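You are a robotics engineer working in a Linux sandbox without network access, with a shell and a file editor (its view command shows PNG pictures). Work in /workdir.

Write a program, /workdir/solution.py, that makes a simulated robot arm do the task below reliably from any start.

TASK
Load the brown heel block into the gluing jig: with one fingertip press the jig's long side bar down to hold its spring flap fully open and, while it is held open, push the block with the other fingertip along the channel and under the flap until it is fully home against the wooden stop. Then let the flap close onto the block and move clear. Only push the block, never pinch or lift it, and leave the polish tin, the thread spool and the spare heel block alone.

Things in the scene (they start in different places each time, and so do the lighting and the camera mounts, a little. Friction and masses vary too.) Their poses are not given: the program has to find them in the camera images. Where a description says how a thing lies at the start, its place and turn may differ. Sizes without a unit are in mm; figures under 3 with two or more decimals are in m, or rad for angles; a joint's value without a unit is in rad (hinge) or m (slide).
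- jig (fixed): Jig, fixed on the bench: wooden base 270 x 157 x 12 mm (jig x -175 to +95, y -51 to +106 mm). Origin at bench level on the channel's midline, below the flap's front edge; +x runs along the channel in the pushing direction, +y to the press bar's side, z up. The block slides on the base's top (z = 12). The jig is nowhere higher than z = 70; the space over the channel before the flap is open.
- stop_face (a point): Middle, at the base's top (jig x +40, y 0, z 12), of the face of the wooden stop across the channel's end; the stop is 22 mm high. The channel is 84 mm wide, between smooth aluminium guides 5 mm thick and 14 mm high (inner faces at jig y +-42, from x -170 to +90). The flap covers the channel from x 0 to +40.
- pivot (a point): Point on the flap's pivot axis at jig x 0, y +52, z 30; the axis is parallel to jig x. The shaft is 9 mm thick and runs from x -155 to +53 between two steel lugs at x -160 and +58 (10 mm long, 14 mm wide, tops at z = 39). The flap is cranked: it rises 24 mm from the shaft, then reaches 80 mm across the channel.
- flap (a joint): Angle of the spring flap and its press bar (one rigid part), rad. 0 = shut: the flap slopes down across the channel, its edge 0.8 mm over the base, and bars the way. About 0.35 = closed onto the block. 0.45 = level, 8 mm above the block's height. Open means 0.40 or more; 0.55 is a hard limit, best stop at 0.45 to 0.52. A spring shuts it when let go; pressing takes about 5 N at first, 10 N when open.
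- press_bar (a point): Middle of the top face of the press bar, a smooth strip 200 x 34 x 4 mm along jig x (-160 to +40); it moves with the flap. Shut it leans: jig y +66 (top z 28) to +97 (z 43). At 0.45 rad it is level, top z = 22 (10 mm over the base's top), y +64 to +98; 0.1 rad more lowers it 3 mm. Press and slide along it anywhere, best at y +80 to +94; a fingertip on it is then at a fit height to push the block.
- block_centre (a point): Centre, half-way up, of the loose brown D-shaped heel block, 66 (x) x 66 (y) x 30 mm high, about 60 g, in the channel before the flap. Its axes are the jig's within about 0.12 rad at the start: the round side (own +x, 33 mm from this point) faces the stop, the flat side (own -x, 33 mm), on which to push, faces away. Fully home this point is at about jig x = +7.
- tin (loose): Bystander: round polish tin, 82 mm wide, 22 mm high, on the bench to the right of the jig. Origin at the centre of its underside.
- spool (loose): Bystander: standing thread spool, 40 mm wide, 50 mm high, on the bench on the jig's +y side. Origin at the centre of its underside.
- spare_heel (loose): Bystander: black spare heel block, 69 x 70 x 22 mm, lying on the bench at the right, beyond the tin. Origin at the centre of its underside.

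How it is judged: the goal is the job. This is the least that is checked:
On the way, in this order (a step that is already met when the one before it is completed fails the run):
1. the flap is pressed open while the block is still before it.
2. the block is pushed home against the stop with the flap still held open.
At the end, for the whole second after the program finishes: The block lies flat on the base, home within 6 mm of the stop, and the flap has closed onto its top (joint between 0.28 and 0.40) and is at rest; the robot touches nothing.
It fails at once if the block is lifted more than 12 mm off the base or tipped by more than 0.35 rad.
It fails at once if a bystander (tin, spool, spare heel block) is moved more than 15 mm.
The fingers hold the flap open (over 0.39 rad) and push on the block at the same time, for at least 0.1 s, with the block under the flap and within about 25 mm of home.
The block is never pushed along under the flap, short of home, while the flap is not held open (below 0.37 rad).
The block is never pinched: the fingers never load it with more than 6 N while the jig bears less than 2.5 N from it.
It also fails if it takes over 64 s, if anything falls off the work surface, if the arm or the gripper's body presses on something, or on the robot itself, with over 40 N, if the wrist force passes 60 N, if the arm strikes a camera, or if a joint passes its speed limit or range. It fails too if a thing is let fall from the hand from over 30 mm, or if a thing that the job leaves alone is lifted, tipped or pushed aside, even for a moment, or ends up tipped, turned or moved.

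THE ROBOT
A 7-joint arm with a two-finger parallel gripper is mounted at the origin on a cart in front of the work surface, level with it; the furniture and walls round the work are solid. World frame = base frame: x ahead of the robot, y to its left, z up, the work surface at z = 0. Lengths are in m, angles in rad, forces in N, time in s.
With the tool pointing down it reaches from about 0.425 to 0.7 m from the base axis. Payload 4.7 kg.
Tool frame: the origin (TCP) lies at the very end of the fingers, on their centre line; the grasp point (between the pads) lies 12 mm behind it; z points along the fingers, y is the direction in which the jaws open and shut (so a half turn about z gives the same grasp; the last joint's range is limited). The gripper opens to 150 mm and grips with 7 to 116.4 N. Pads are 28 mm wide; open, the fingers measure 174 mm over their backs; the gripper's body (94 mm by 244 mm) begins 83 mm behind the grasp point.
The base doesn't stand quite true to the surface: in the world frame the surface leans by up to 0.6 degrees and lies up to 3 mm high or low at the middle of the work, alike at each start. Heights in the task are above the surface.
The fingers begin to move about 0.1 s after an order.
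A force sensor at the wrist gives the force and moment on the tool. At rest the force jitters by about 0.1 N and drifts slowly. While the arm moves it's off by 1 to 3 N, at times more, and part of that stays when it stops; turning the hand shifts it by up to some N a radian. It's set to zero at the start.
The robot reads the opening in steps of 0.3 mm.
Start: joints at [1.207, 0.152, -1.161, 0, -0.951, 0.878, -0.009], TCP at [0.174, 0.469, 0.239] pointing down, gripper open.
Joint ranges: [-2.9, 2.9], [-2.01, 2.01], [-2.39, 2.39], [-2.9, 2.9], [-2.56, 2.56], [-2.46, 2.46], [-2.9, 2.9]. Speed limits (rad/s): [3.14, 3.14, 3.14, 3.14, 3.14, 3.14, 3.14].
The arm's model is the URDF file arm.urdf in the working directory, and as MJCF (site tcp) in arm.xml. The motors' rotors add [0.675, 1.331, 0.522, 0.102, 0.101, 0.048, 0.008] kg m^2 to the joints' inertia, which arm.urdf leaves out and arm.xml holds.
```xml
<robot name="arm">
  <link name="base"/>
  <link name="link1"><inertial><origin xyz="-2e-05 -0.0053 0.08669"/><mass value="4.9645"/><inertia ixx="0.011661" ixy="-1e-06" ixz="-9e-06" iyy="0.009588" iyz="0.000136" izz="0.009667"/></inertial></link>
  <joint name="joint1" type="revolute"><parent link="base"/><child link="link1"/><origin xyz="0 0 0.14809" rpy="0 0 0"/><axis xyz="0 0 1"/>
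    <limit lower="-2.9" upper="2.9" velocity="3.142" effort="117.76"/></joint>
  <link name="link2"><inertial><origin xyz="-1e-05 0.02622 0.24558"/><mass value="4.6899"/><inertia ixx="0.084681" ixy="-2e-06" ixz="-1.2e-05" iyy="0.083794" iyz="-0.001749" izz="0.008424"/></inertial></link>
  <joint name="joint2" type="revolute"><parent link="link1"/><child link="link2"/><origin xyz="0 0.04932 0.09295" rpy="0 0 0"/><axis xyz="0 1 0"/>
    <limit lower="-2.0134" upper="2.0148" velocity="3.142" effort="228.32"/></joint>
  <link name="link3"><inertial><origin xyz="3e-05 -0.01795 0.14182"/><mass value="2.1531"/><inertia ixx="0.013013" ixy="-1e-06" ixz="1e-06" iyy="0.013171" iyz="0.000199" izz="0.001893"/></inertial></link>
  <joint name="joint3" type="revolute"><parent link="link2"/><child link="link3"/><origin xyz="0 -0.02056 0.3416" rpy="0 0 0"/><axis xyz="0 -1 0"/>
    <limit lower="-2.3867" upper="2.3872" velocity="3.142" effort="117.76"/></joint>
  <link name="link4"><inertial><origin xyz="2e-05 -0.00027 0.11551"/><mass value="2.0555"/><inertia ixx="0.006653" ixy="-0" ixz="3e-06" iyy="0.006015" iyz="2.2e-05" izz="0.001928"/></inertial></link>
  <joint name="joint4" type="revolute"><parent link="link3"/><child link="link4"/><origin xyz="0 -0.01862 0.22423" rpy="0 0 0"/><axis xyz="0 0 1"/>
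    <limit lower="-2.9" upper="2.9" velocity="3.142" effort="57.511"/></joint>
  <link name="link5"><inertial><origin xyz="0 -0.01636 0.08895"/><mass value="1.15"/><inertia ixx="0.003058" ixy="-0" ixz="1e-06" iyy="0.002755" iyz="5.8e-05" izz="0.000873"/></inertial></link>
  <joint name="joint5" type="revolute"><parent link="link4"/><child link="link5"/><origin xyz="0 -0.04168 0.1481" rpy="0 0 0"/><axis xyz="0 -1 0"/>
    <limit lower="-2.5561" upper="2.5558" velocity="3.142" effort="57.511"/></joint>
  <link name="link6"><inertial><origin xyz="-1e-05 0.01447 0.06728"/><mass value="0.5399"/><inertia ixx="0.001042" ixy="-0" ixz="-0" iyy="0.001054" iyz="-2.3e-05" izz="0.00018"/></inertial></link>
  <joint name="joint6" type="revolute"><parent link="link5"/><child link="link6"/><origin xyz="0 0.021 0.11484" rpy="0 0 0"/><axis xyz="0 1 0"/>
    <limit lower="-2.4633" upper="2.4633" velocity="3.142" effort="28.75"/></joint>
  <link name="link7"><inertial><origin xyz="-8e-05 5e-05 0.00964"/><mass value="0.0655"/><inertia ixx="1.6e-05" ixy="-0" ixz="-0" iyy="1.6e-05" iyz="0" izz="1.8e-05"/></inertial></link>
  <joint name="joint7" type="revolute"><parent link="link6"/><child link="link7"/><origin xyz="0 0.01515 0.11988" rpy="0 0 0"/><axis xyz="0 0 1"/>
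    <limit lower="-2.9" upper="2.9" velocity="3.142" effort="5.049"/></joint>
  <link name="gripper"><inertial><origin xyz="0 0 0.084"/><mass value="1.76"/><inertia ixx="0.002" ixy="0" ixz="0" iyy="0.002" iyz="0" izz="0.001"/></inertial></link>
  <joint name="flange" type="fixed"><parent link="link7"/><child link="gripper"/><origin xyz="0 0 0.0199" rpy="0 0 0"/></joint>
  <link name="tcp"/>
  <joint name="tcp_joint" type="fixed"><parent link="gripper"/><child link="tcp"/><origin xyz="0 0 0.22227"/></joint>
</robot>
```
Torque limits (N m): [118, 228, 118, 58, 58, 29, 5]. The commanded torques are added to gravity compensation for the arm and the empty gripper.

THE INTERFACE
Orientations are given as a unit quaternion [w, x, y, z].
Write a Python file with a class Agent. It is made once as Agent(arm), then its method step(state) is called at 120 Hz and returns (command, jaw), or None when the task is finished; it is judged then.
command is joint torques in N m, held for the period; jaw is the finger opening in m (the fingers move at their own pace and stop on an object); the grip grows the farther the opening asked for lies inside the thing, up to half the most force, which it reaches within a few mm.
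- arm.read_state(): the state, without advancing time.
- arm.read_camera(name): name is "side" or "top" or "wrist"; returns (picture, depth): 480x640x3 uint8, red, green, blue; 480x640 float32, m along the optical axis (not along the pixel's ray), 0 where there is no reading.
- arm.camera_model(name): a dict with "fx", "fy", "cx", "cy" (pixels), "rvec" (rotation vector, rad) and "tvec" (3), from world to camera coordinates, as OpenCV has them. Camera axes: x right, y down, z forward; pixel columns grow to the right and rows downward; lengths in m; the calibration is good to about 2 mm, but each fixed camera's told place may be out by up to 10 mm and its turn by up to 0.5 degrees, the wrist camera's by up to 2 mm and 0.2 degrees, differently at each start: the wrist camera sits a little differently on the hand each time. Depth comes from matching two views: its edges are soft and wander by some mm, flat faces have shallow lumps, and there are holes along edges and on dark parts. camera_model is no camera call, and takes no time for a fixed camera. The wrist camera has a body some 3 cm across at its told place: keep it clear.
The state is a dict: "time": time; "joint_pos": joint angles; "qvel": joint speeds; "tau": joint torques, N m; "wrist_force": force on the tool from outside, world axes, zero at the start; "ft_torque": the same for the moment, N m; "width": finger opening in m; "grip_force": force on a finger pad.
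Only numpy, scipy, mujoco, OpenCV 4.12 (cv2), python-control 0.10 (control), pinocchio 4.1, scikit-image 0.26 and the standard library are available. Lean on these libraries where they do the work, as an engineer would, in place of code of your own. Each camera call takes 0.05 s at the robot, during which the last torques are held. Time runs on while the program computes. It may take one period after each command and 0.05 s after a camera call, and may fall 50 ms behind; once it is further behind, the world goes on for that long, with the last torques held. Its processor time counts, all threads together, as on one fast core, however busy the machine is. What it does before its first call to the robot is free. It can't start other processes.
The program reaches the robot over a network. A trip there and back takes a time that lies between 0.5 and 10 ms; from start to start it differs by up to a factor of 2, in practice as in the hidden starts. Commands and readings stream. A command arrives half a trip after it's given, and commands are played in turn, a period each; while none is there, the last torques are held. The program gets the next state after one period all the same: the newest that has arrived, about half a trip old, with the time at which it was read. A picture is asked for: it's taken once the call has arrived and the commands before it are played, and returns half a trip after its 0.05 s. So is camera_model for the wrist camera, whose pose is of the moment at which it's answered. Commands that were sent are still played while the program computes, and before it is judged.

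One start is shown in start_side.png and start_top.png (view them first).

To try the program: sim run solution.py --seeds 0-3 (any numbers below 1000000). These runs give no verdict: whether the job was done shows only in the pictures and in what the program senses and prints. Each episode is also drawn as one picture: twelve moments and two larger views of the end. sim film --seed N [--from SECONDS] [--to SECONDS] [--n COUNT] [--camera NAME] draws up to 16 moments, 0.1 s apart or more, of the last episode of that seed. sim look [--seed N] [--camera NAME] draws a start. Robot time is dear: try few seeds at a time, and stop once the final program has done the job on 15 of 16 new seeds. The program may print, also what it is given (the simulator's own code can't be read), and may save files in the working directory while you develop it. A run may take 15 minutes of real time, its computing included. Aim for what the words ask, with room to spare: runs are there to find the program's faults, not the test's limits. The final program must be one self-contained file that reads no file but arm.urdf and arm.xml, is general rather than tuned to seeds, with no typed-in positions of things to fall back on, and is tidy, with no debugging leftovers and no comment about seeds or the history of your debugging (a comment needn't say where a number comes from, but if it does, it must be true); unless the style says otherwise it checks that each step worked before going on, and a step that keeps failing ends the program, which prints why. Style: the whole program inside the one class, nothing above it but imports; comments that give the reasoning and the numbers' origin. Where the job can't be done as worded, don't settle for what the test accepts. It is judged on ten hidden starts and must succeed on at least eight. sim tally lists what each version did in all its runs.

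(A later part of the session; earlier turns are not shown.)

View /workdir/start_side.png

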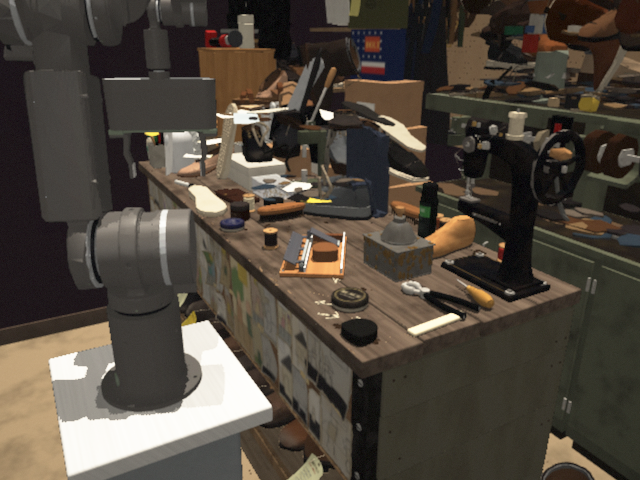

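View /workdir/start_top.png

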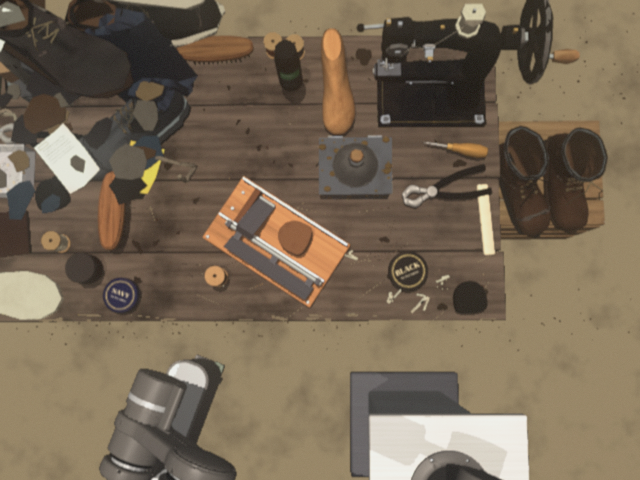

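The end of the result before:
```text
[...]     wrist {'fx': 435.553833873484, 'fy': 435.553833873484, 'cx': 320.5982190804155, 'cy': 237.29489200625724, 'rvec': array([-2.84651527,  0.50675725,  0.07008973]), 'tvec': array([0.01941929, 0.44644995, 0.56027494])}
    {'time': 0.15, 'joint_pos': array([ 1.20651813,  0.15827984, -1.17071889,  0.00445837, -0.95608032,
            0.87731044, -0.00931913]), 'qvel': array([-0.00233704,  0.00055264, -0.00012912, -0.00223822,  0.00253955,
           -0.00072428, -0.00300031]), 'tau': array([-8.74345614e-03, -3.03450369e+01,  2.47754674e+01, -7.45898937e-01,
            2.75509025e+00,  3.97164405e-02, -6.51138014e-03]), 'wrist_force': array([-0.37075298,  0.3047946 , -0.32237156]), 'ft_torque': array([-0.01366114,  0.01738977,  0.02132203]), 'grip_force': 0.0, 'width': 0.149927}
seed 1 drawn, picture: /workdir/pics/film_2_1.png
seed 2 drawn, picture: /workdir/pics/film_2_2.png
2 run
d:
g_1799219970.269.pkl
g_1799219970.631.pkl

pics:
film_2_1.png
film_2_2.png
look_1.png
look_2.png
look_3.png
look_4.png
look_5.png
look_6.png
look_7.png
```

```bash
cd /workdir; cat > an.py <<'E'
import numpy as np, pickle, cv2, glob, mujoco
np.set_printoptions(precision=4,suppress=True)
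o=pickle.load(open(sorted(glob.glob('d/g_*'))[0],'rb'))
m=mujoco.MjModel.from_xml_path('arm.xml');d=mujoco.MjData(m);d.qpos[:]=o['st']['joint_pos'];mujoco.mj_forward(m,d)
Rt=d.site_xmat[0].reshape(3,3);pt=d.site_xpos[0];print(pt,Rt,d.qfrc_bias)
for c in ('top','side','wrist'):
    (im,de),cm=o[c];R=cv2.Rodrigues(cm['rvec'])[0];p=-R.T@cm['tvec'];print(c,p)
print(Rt.T@(p-pt),Rt.T@R.T)
def cloud(de,cm):
    v,u=np.mgrid[:480,:640];R=cv2.Rodrigues(cm['rvec'])[0]
    P=np.dstack([(u-cm['cx'])/cm['fx']*de,(v-cm['cy'])/cm['fy']*de,de]);return (P-cm['tvec'])@R
(im,de),cm=o['top'];P=cloud(de,cm)
z=cv2.applyColorMap(np.clip((P[...,2]+.02)/.12*255,0,255).astype('u1'),cv2.COLORMAP_TURBO);z[de==0]=0
a=np.hstack([im[80:330,130:450,::-1],z[80:330,130:450]])
cv2.imwrite('m.png',cv2.resize(a,None,fx=3,fy=3,interpolation=cv2.INTER_CUBIC))
for uv in [(275,217),(215,162),(295,283),(345,145),(315,170),(273,40),(320,50),(420,30),(120,80),(60,30)]: print(uv,P[uv[1],uv[0]])
(im,de),cm=o['wrist'];P=(cloud(de,cm)-pt)@Rt
for uv in [(190,300),(200,270),(195,335),(530,300),(400,200),(350,195),(470,195),(400,400),(200,400),(170,300)]: print(uv,P[uv[1],uv[0]],de[uv[1],uv[0]])
E
python3 an.py
```

View /workdir/m.png

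View /workdir/pics/film_2_1.png

```text
[0.1694 0.4628 0.2303] [[-0.3464 -0.938  -0.0132]
 [-0.9377  0.3466 -0.0226]
 [ 0.0257  0.0045 -0.9997]] [  0.     -30.5499  24.6886  -0.7383   2.6604   0.1109  -0.    ]
top [0.3484 0.2582 1.3515]
side [-0.1121 -0.8126  0.5745]
wrist [0.1813 0.5438 0.4301]
[-0.0749  0.0179 -0.2018] [[-0.0011  0.974   0.2264]
 [-1.     -0.0009 -0.0011]
 [-0.0009 -0.2264  0.974 ]]
(275, 217) [0.518  0.3346 0.0362]
(215, 162) [0.6406 0.4605 0.0002]
(295, 283) [ 0.3852  0.2975 -0.006 ]
(345, 145) [0.6365 0.1957 0.1491]
(315, 170) [0.6066 0.2522 0.0673]
(273, 40) [0.8398 0.3273 0.1519]
(320, 50) [0.8521 0.2376 0.0673]
(420, 30) [0.7859 0.0773 0.3157]
(120, 80) [0.7836 0.629  0.1039]
(60, 30) [0.8037 0.6722 0.295 ]
(190, 300) [-0.0051  0.0748 -0.0224] 0.19041944
(200, 270) [-0.0749  0.0179 -0.2018] 0.0
(195, 335) [-0.0749  0.0179 -0.2018] 0.0
(530, 300) [-0.0036 -0.076  -0.0184] 0.19482855
(400, 200) [-0.0625  0.002  -0.1155] 0.086851306
(350, 195) [-0.0635  0.0119 -0.1153] 0.08686461
(470, 195) [-0.0636 -0.0117 -0.116 ] 0.08617437
(400, 400) [-0.0328  0.0048 -0.1383] 0.07137865
(200, 400) [-0.0295  0.0391 -0.1333] 0.07700538
(170, 300) [-0.0108  0.0781 -0.0372] 0.17476395
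```

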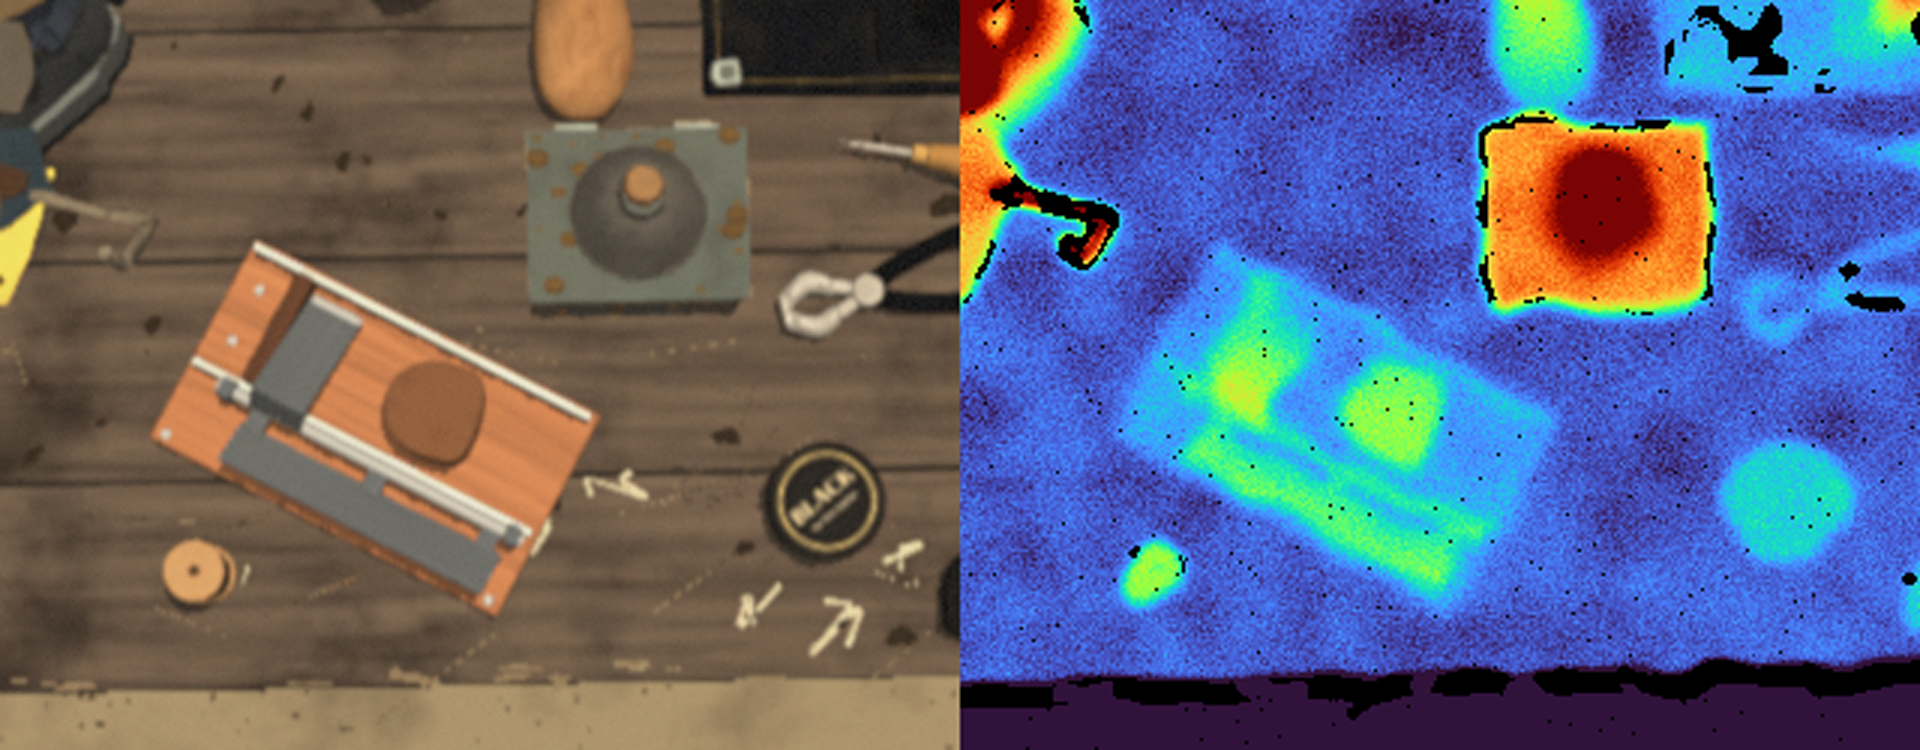

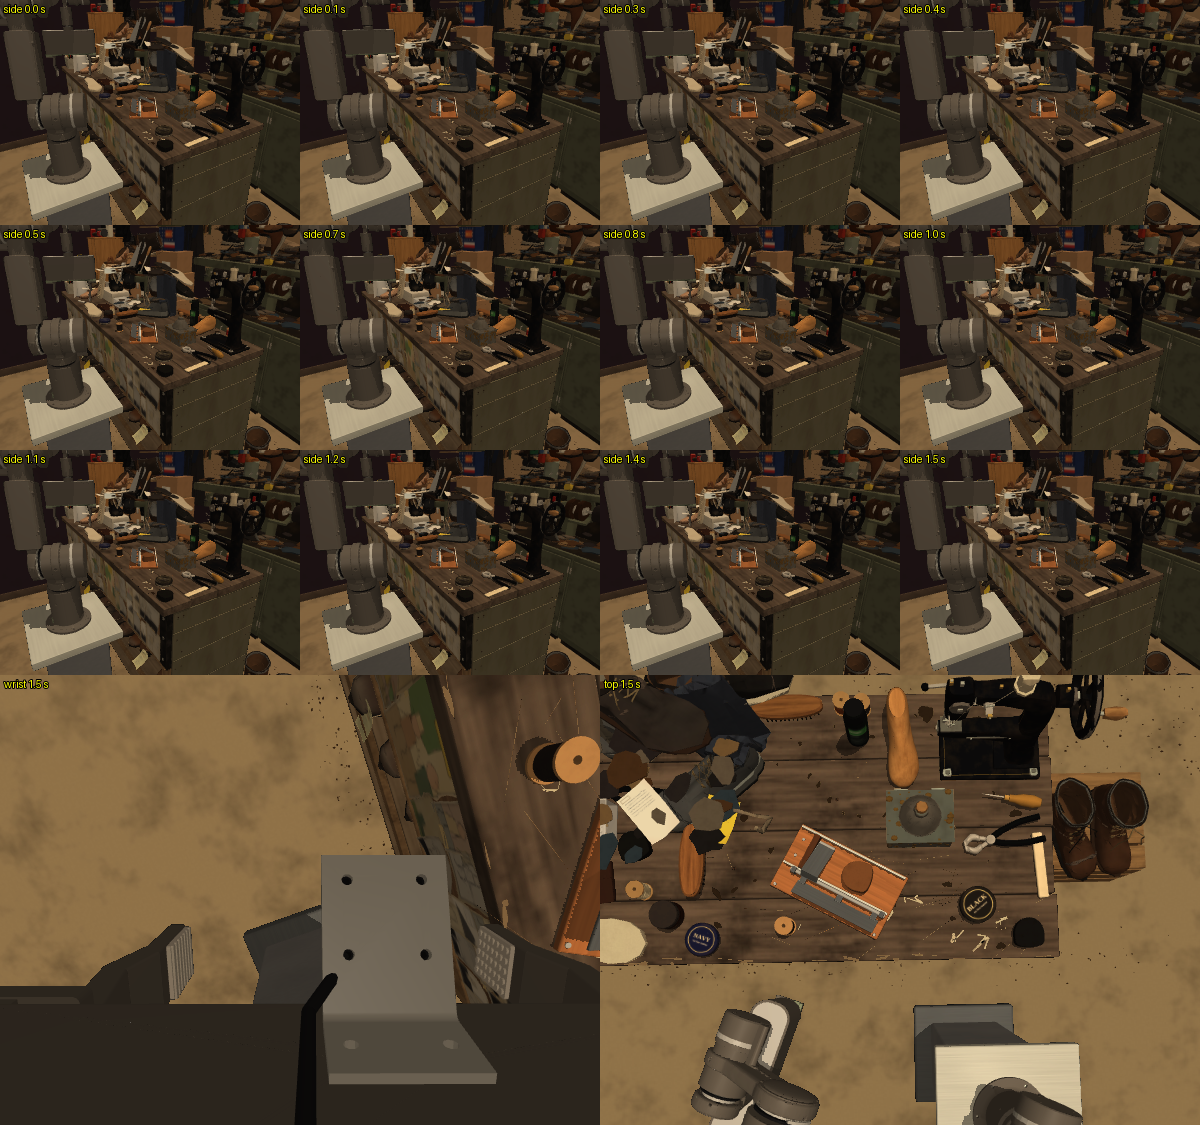

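```bash
cd /workdir; cat > t1.py <<'E'
import numpy as np, pickle, time, mujoco, cv2
from scipy.spatial.transform import Rotation as Rot
class Agent:
    DT=1/120
    def __init__(s, arm):
        s.arm=arm; s.m=mujoco.MjModel.from_xml_path('arm.xml'); s.m.opt.gravity[:]=0
        s.d=mujoco.MjData(s.m); s.g=None; s.log=[]; s.shots=[]; s.jaw=.15
    def kin(s,q):
        s.d.qpos[:]=q; mujoco.mj_kinematics(s.m,s.d); mujoco.mj_comPos(s.m,s.d)
        J=np.zeros((6,7)); mujoco.mj_jacSite(s.m,s.d,J[:3],J[3:],0)
        return s.d.site_xpos[0].copy(),s.d.site_xmat[0].reshape(3,3).copy(),J
    def ik(s,p,R):
        q=s.qd.copy()
        for i in range(2):
            a,B,J=s.kin(q); e=np.r_[p-a,Rot.from_matrix(R@B.T).as_rotvec()]
            q+=np.linalg.pinv(J)@e
        return q
    def step(s, st):
        s.st=st; q=st['joint_pos']; v=st['qvel']
        if s.g is None:
            s.qd=q.copy(); s.vd=np.zeros(7); s.I=np.zeros(7); s.p,s.R,_=s.kin(q); s.g=s.run()
        try: next(s.g)
        except StopIteration:
            pickle.dump((s.log,s.shots),open(f'/workdir/d/t1.pkl','wb')); return None
        qd=s.ik(s.p,s.R); vd=(qd-s.qd)/s.DT; ad=(vd-s.vd)/s.DT; s.qd,s.vd=qd,vd
        s.d.qpos[:]=q; s.d.qvel[:]=vd; mujoco.mj_forward(s.m,s.d); M=np.zeros((7,7)); mujoco.mj_fullM(s.m,s.d,M) if not hasattr(s.d,'qM') else mujoco.mj_fullM(s.m,M,s.d.qM)
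        e=qd-q; w=20
        s.I+=M@e*w*w*5*s.DT
        tau=M@(ad+w*w*e+2*.8*w*(vd-v))+s.d.qfrc_bias+s.I
        s.log.append(dict(st,qd=qd,vd=vd,cmd=tau,I=s.I.copy(),ff=M@ad+s.d.qfrc_bias,p=s.p.copy(),pm=s.kin(q)[0]))
        return tau,s.jaw
    def move(s,p,R,T):
        p0,R0=s.p.copy(),s.R.copy(); r=Rot.from_matrix(R@R0.T).as_rotvec(); n=int(T/s.DT)
        for i in range(1,n+1):
            u=i/n; u=u**3*(10-15*u+6*u*u); s.p=p0+u*(p-p0); s.R=Rot.from_rotvec(u*r).as_matrix()@R0; yield
    def wait(s,T):
        for i in range(int(T/s.DT)): yield
    def shot(s,c):
        s.shots.append((c,s.arm.read_camera(c),s.arm.camera_model(c),s.st))
    def run(s):
        a=np.radians(63); X=np.array([np.cos(a),np.sin(a),0]); Y=np.array([-np.sin(a),np.cos(a),0]); Z=np.array([0,0,1.])
        O=np.array([.552,.40,0]); R=np.c_[-X,Y,-Z]
        s.shot('top'); s.jaw=0
        for x,y,z,T in [(-.1,-.06,.17,2.5),(-.17,.02,.12,1.5),(-.07,.02,.12,1.5),(-.07,.043,.09,1.5),(-.14,.043,.09,3),(-.07,.043,.09,3)]:
            if z<.1: s.jaw=.077
            yield from s.move(O+x*X+y*Y+z*Z,R,T); yield from s.wait(.6); s.shot('wrist'); yield from s.wait(.2)
        s.shot('side');s.shot('top')
E
python3 -c "import mujoco;print(mujoco.__version__, mujoco.mj_fullM.__doc__)"; sim run t1.py --seeds 1
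cat > pl.py <<'E'
import pickle,numpy as np,cv2,sys
log,sh=pickle.load(open('d/t1.pkl','rb'))
def cloud(de,cm):
    v,u=np.mgrid[:480,:640];R=cv2.Rodrigues(cm['rvec'])[0]
    P=np.dstack([(u-cm['cx'])/cm['fx']*de,(v-cm['cy'])/cm['fy']*de,de]);return (P-cm['tvec'])@R
r=[];r2=[]
for c,(im,de),cm,st in [sh[1],sh[2],sh[4]]:
    P=cloud(de,cm);z=cv2.applyColorMap(np.clip((P[...,2]+.01)/.07*255,0,255).astype('u1'),cv2.COLORMAP_TURBO);z[de==0]=0
    r.append(im[...,::-1]);r2.append(z)
cv2.imwrite('m.png',np.vstack([np.hstack(r),np.hstack(r2)]))
E
python3 pl.py; python3 -c "import matplotlib"
```

View /workdir/m.png

```text
3.10.0 mj_fullM(m: mujoco._structs.MjModel, d: mujoco._structs.MjData, dst: typing.Annotated[numpy.typing.NDArray[numpy.float64], "[m, n]", "flags.writeable", "flags.c_contiguous"]) -> None

Convert sparse inertia matrix into full (i.e. dense) matrix.

seed 1: stopped at 0.05 s: the program stopped with an error, or used up its computing time (0.05 s)
  peaks (forces smoothed over 0.04 s; joint_speed as a share of its limit): {'wrist_N': 3.27, 'joint_speed': 0.02}
  printed:
    Traceback (most recent call last):
      File "/workdir/t1.py", line 26, in step
        s.d.qpos[:]=q; s.d.qvel[:]=vd; mujoco.mj_forward(s.m,s.d); M=np.zeros((7,7)); mujoco.mj_fullM(s.m,s.d,M) if not hasattr(s.d,'qM') else mujoco.mj_fullM(s.m,M,s.d.qM)
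                                                                                                                                               ~~~~~~~~~~~~~~~^^^^^^^^^^^^^^
    TypeError: mj_fullM(): incompatible function arguments. The following argument types are supported:
        1. (m: mujoco._structs.MjModel, d: mujoco._structs.MjData, dst: typing.Annotated[numpy.typing.NDArray[numpy.float64], "[m, n]", "flags.writeable", "flags.c_contiguous"]) -> None
    
    Invoked with: <mujoco._structs.MjModel object at 0x7f8a881defb0>, array([[0., 0., 0., 0., 0., 0., 0.],
           [0., 0., 0., 0., 0., 0., 0.],
           [0., 0., 0., 0., 0., 0., 0.],
           [0., 0., 0., 0., 0., 0., 0.],
           [0., 0., 0., 0., 0., 0., 0.],
           [0., 0., 0., 0., 0., 0., 0.],
           [0., 0., 0., 0., 0., 0., 0.]]), array([ 1.98875978e+00,  3.84423036e+00, -8.67323903e-02,  1.58524693e+00,
           -1.15475985e+00, -1.66889074e-03,  3.04686420e-01, -3.25121886e-02,
            4.28230569e-02,  3.64036340e-01,  3.02824469e-01, -3.70656868e-03,
            2.38994097e-01, -2.30327377e-02, -6.17851566e-04,  1.42949081e-01,
           -1.26762102e-01, -6.41390437e-04, -8.36097902e-02, -6.49224096e-02,
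            2.35254854e-03,  8.87800058e-03, -4.30485126e-07,  6.73037958e-07,
           -2.70182535e-04, -4.01678137e-06,  5.14527354e-06, -1.02026746e-03])
1 run
Traceback (most recent call last):
  File "/workdir/pl.py", line 2, in <module>
    log,sh=pickle.load(open('d/t1.pkl','rb'))
                       ~~~~^^^^^^^^^^^^^^^^^
FileNotFoundError: [Errno 2] No such file or directory: 'd/t1.pkl'
```

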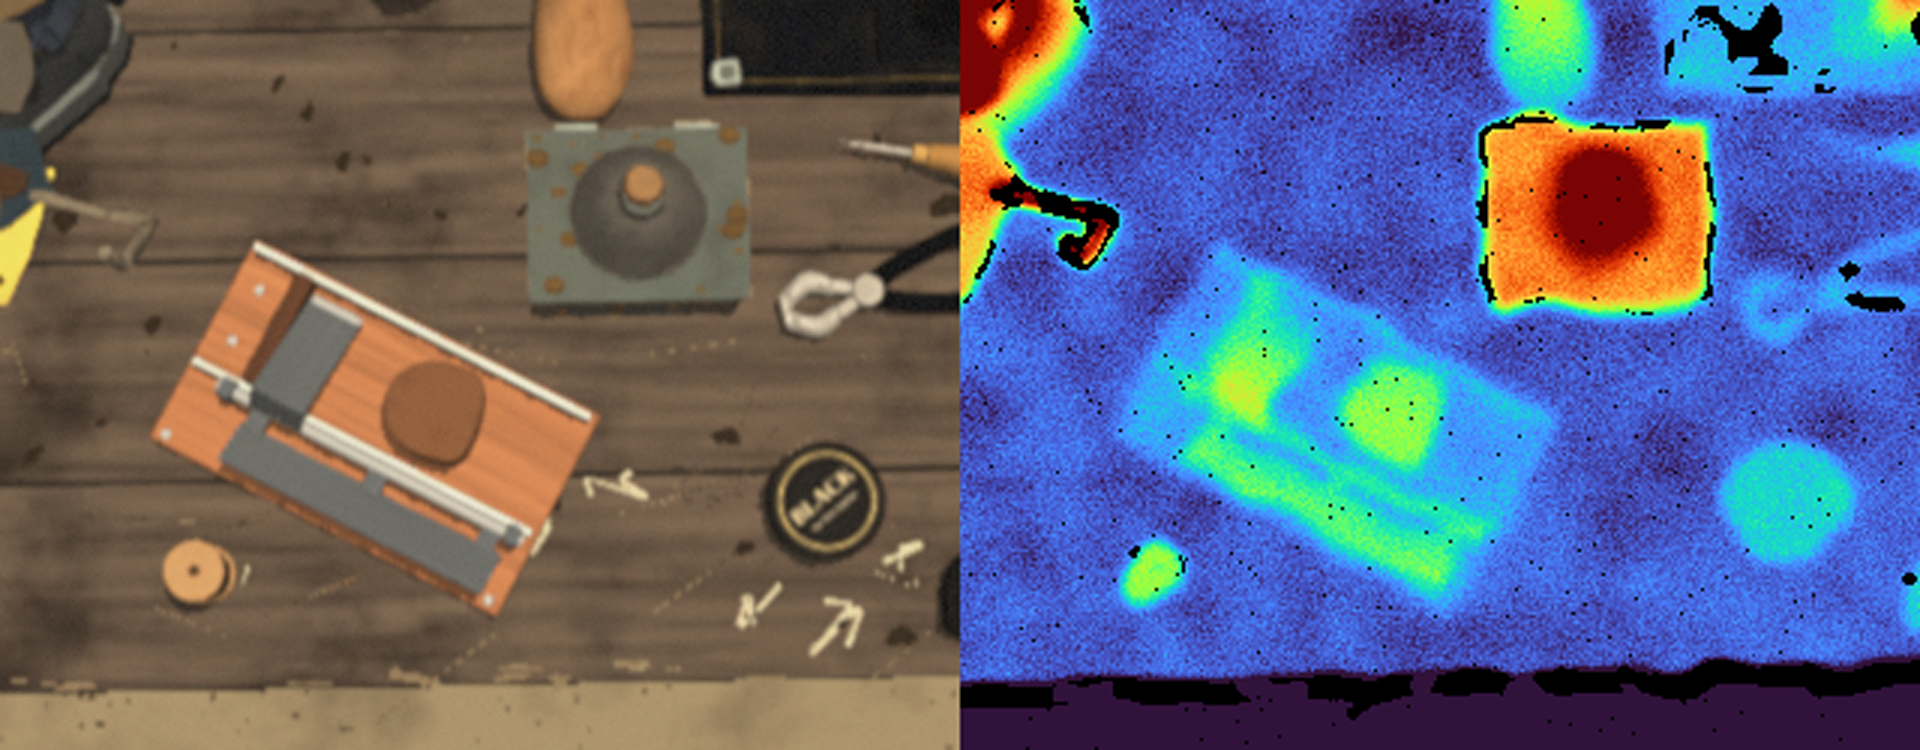

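```bash
cd /workdir; sed -i "s/ if not hasattr(s.d,'qM') else mujoco.mj_fullM(s.m,M,s.d.qM)//" t1.py; sim run t1.py --seeds 1; python3 pl.py
```

View /workdir/m.png

```text
seed 1: ran (19.67 s, 0.12 s of it while the program computed)
  peaks (forces smoothed over 0.04 s; joint_speed as a share of its limit): {'wrist_N': 7.6, 'joint_speed': 0.22}
seed 1 drawn, picture: /workdir/pics/film_4_1.png
1 run
```

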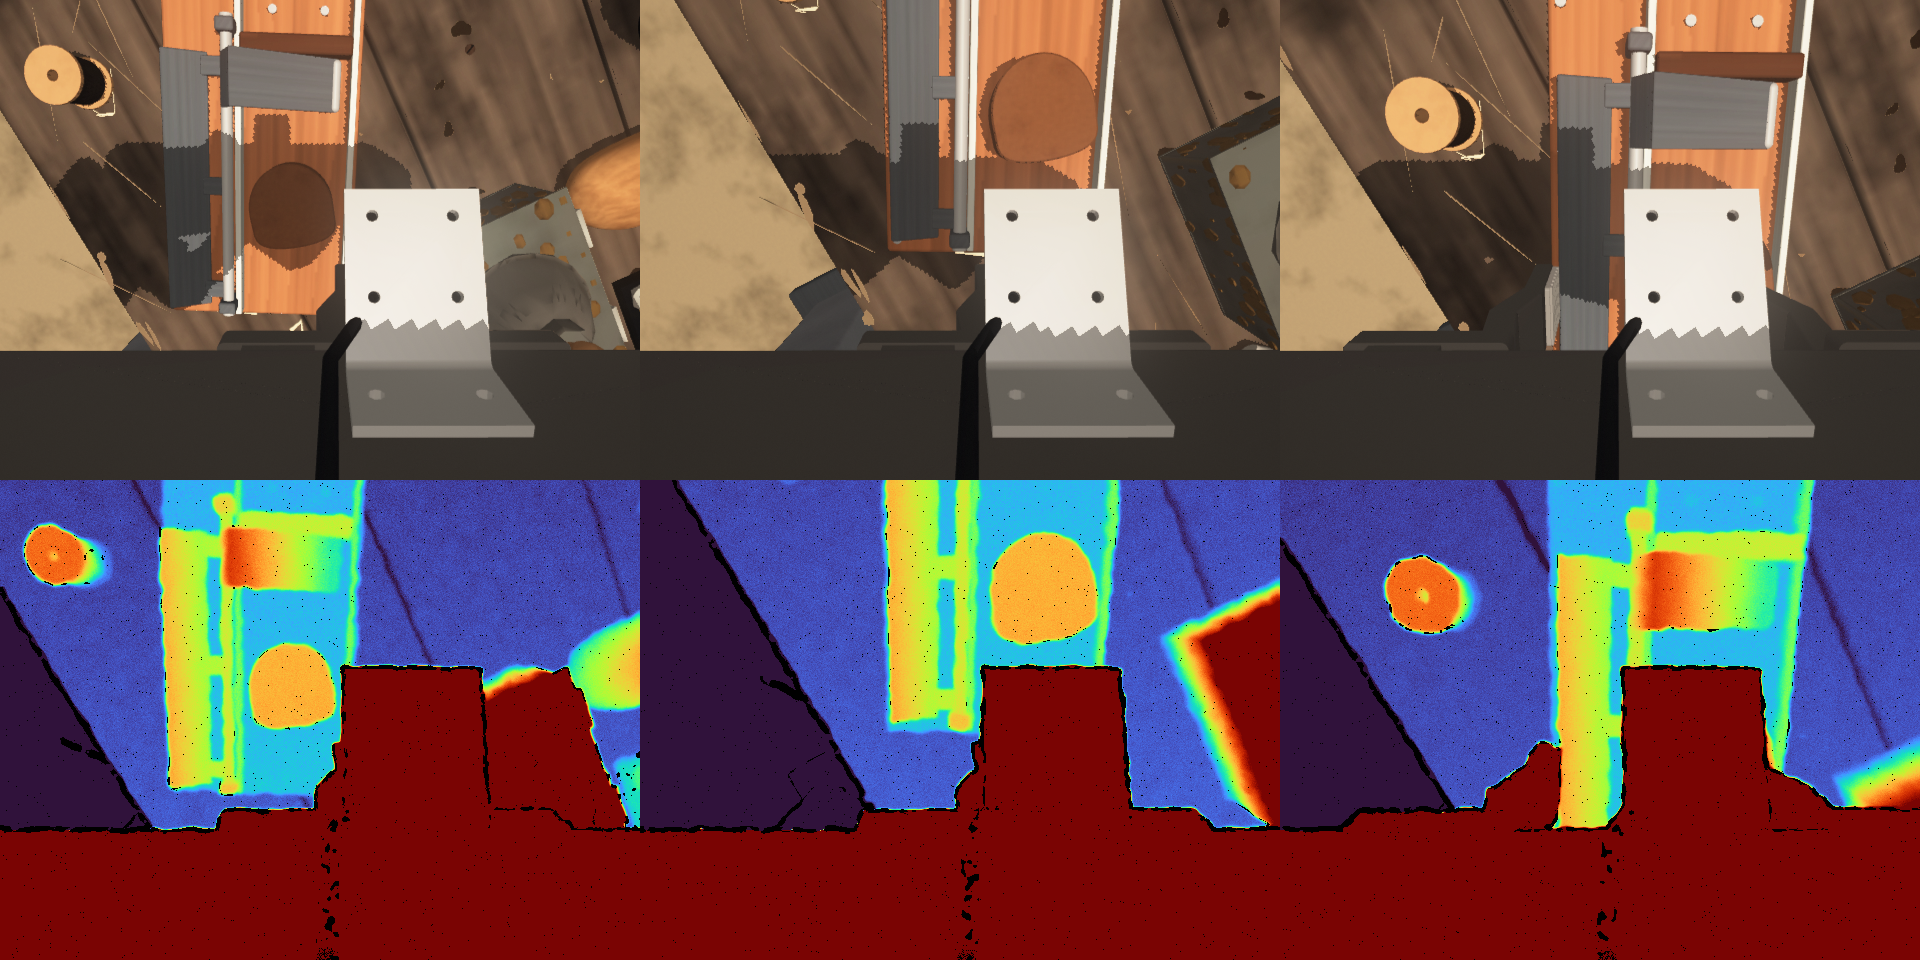

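```bash
cd /workdir; cat > pl2.py <<'E'
import pickle,numpy as np,matplotlib;matplotlib.use('Agg');import matplotlib.pyplot as P
log,sh=pickle.load(open('d/t1.pkl','rb'))
L={k:np.array([l[k] for l in log]) for k in log[0]};t=L['time']
f,a=P.subplots(5,2,figsize=(20,14));a=a.ravel()
a[0].plot(t,(L['pm']-L['p'])*1e3);a[0].grid();a[1].plot(t,L['wrist_force']);a[1].grid()
for j in range(7):
    a[2+j].plot(t,L['cmd'][:,j]-L['ff'][:,j]);a[2+j].plot(t,L['I'][:,j]);b=a[2+j].twinx();b.plot(t,L['vd'][:,j],'k');b.plot(t,L['qvel'][:,j],'g',lw=.5);a[2+j].grid()
a[9].plot(t,(L['qd']-L['joint_pos'])*1e3);a[9].legend(range(1,8))
P.tight_layout();P.savefig('m.png',dpi=90);print(L['qd'][-1])
E
python3 pl2.py
```

View /workdir/m.png

```text
[ 6.30107921e-01  4.51958002e-01 -1.15234013e+00 -2.90471346e-17
 -7.84649660e-01  7.52644860e-01 -4.69449507e-01]
```

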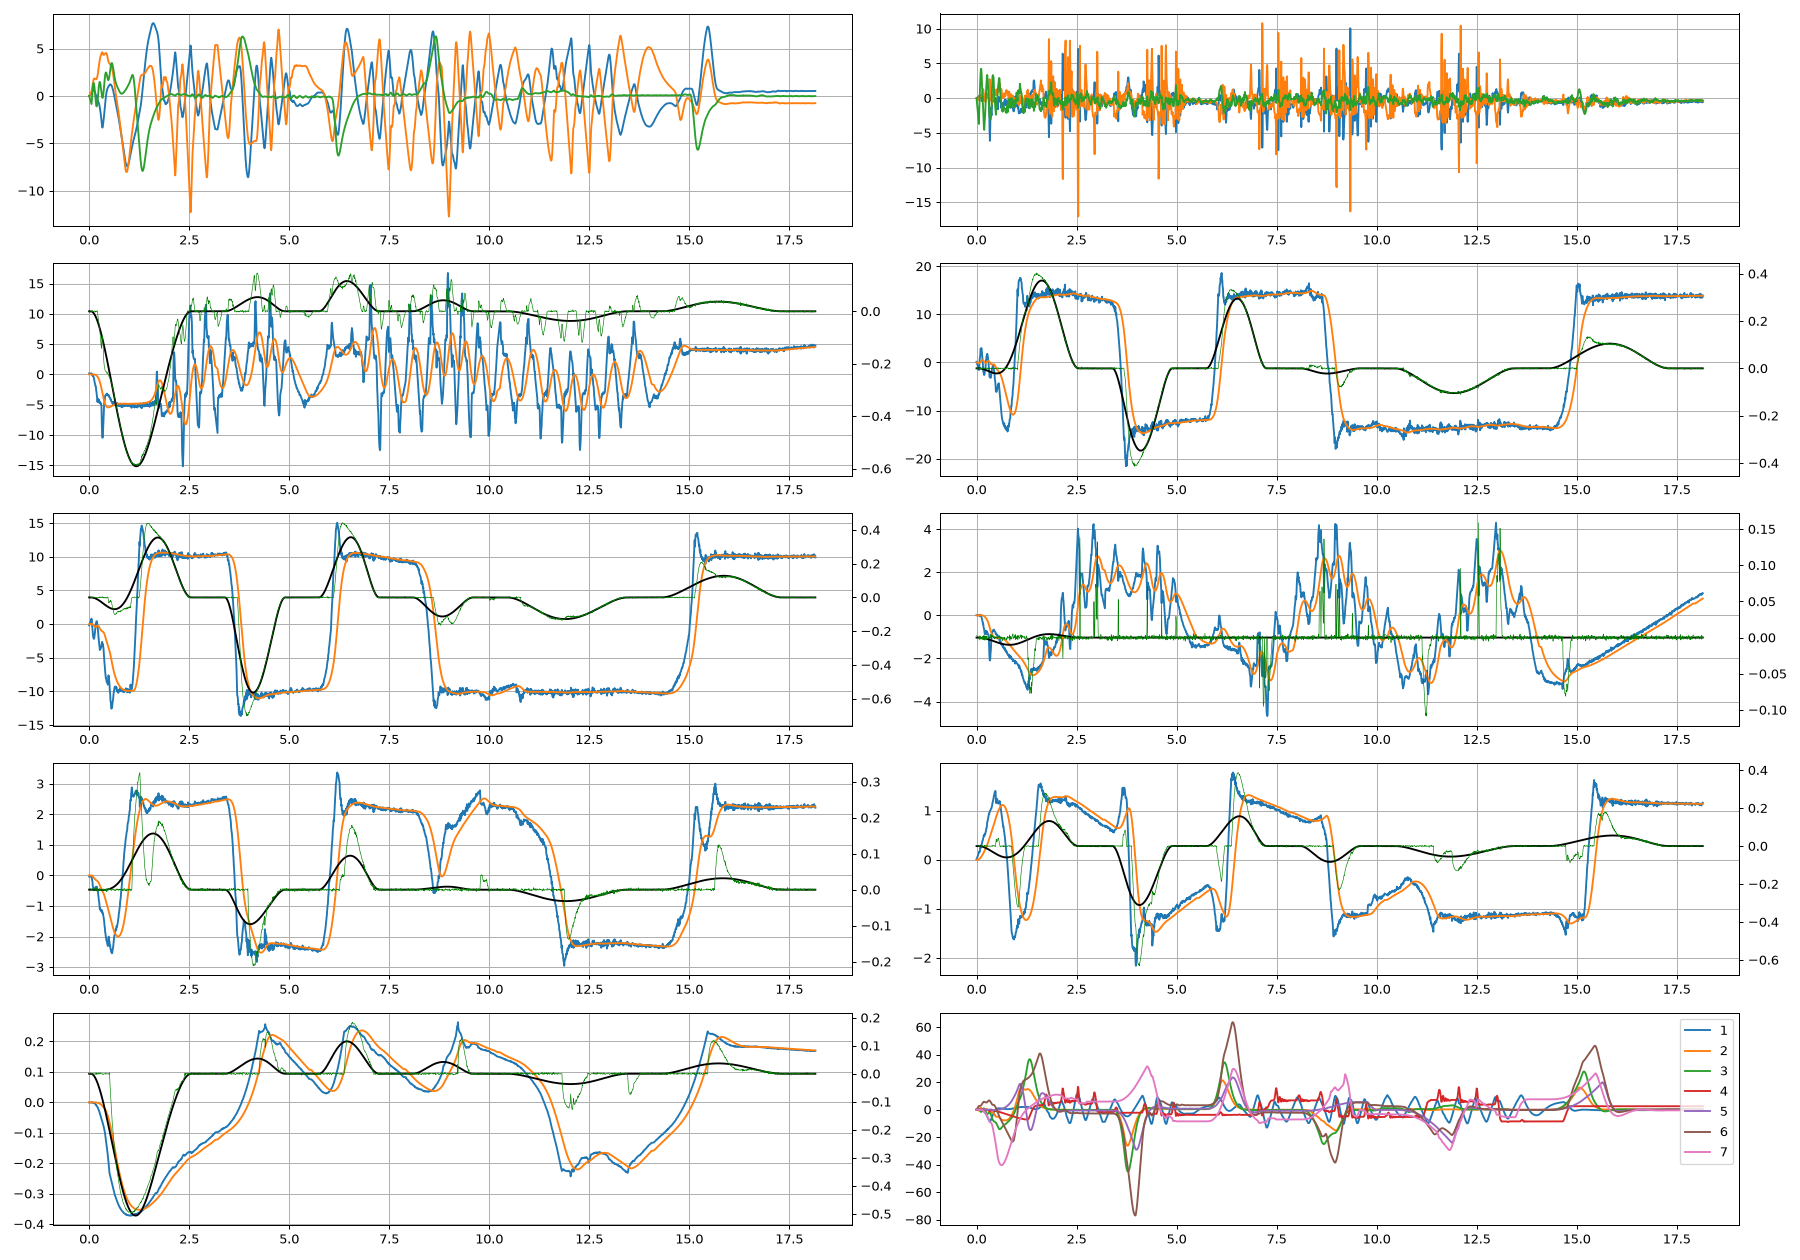

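```bash
cd /workdir; cat > pl3.py <<'E'
import pickle,numpy as np,matplotlib;matplotlib.use('Agg');import matplotlib.pyplot as P
log,sh=pickle.load(open('d/t1.pkl','rb'))
L={k:np.array([l[k] for l in log]) for k in log[0]};t=L['time']
f,a=P.subplots(7,3,figsize=(21,15))
k=(t>10.5)&(t<12.7)
for j in range(7):
    q=L['joint_pos'][:,j];iv=np.r_[0,np.cumsum((L['qvel'][1:,j]+L['qvel'][:-1,j])/2*np.diff(t))]
    a[j,0].plot(t,(q-q[0]-iv)*1e3);a[j,0].grid()
    a[j,1].plot(t[k],L['qvel'][k,j]);a[j,1].plot(t[k],np.gradient(q,t)[k]);a[j,1].grid()
    a[j,2].plot(t[k],L['cmd'][k,j]-L['cmd'][k,j].mean());a[j,2].plot(t[k],L['tau'][k,j]-L['tau'][k,j].mean());a[j,2].grid()
P.tight_layout();P.savefig('m.png',dpi=90);print(np.unique(np.round(np.diff(t),4),return_counts=True))
E
python3 pl3.py
```

View /workdir/m.png

```text
(array([0.0083, 0.0084, 0.0583, 0.0584, 0.0667]), array([1419,  709,    4,    2,    1]))
```

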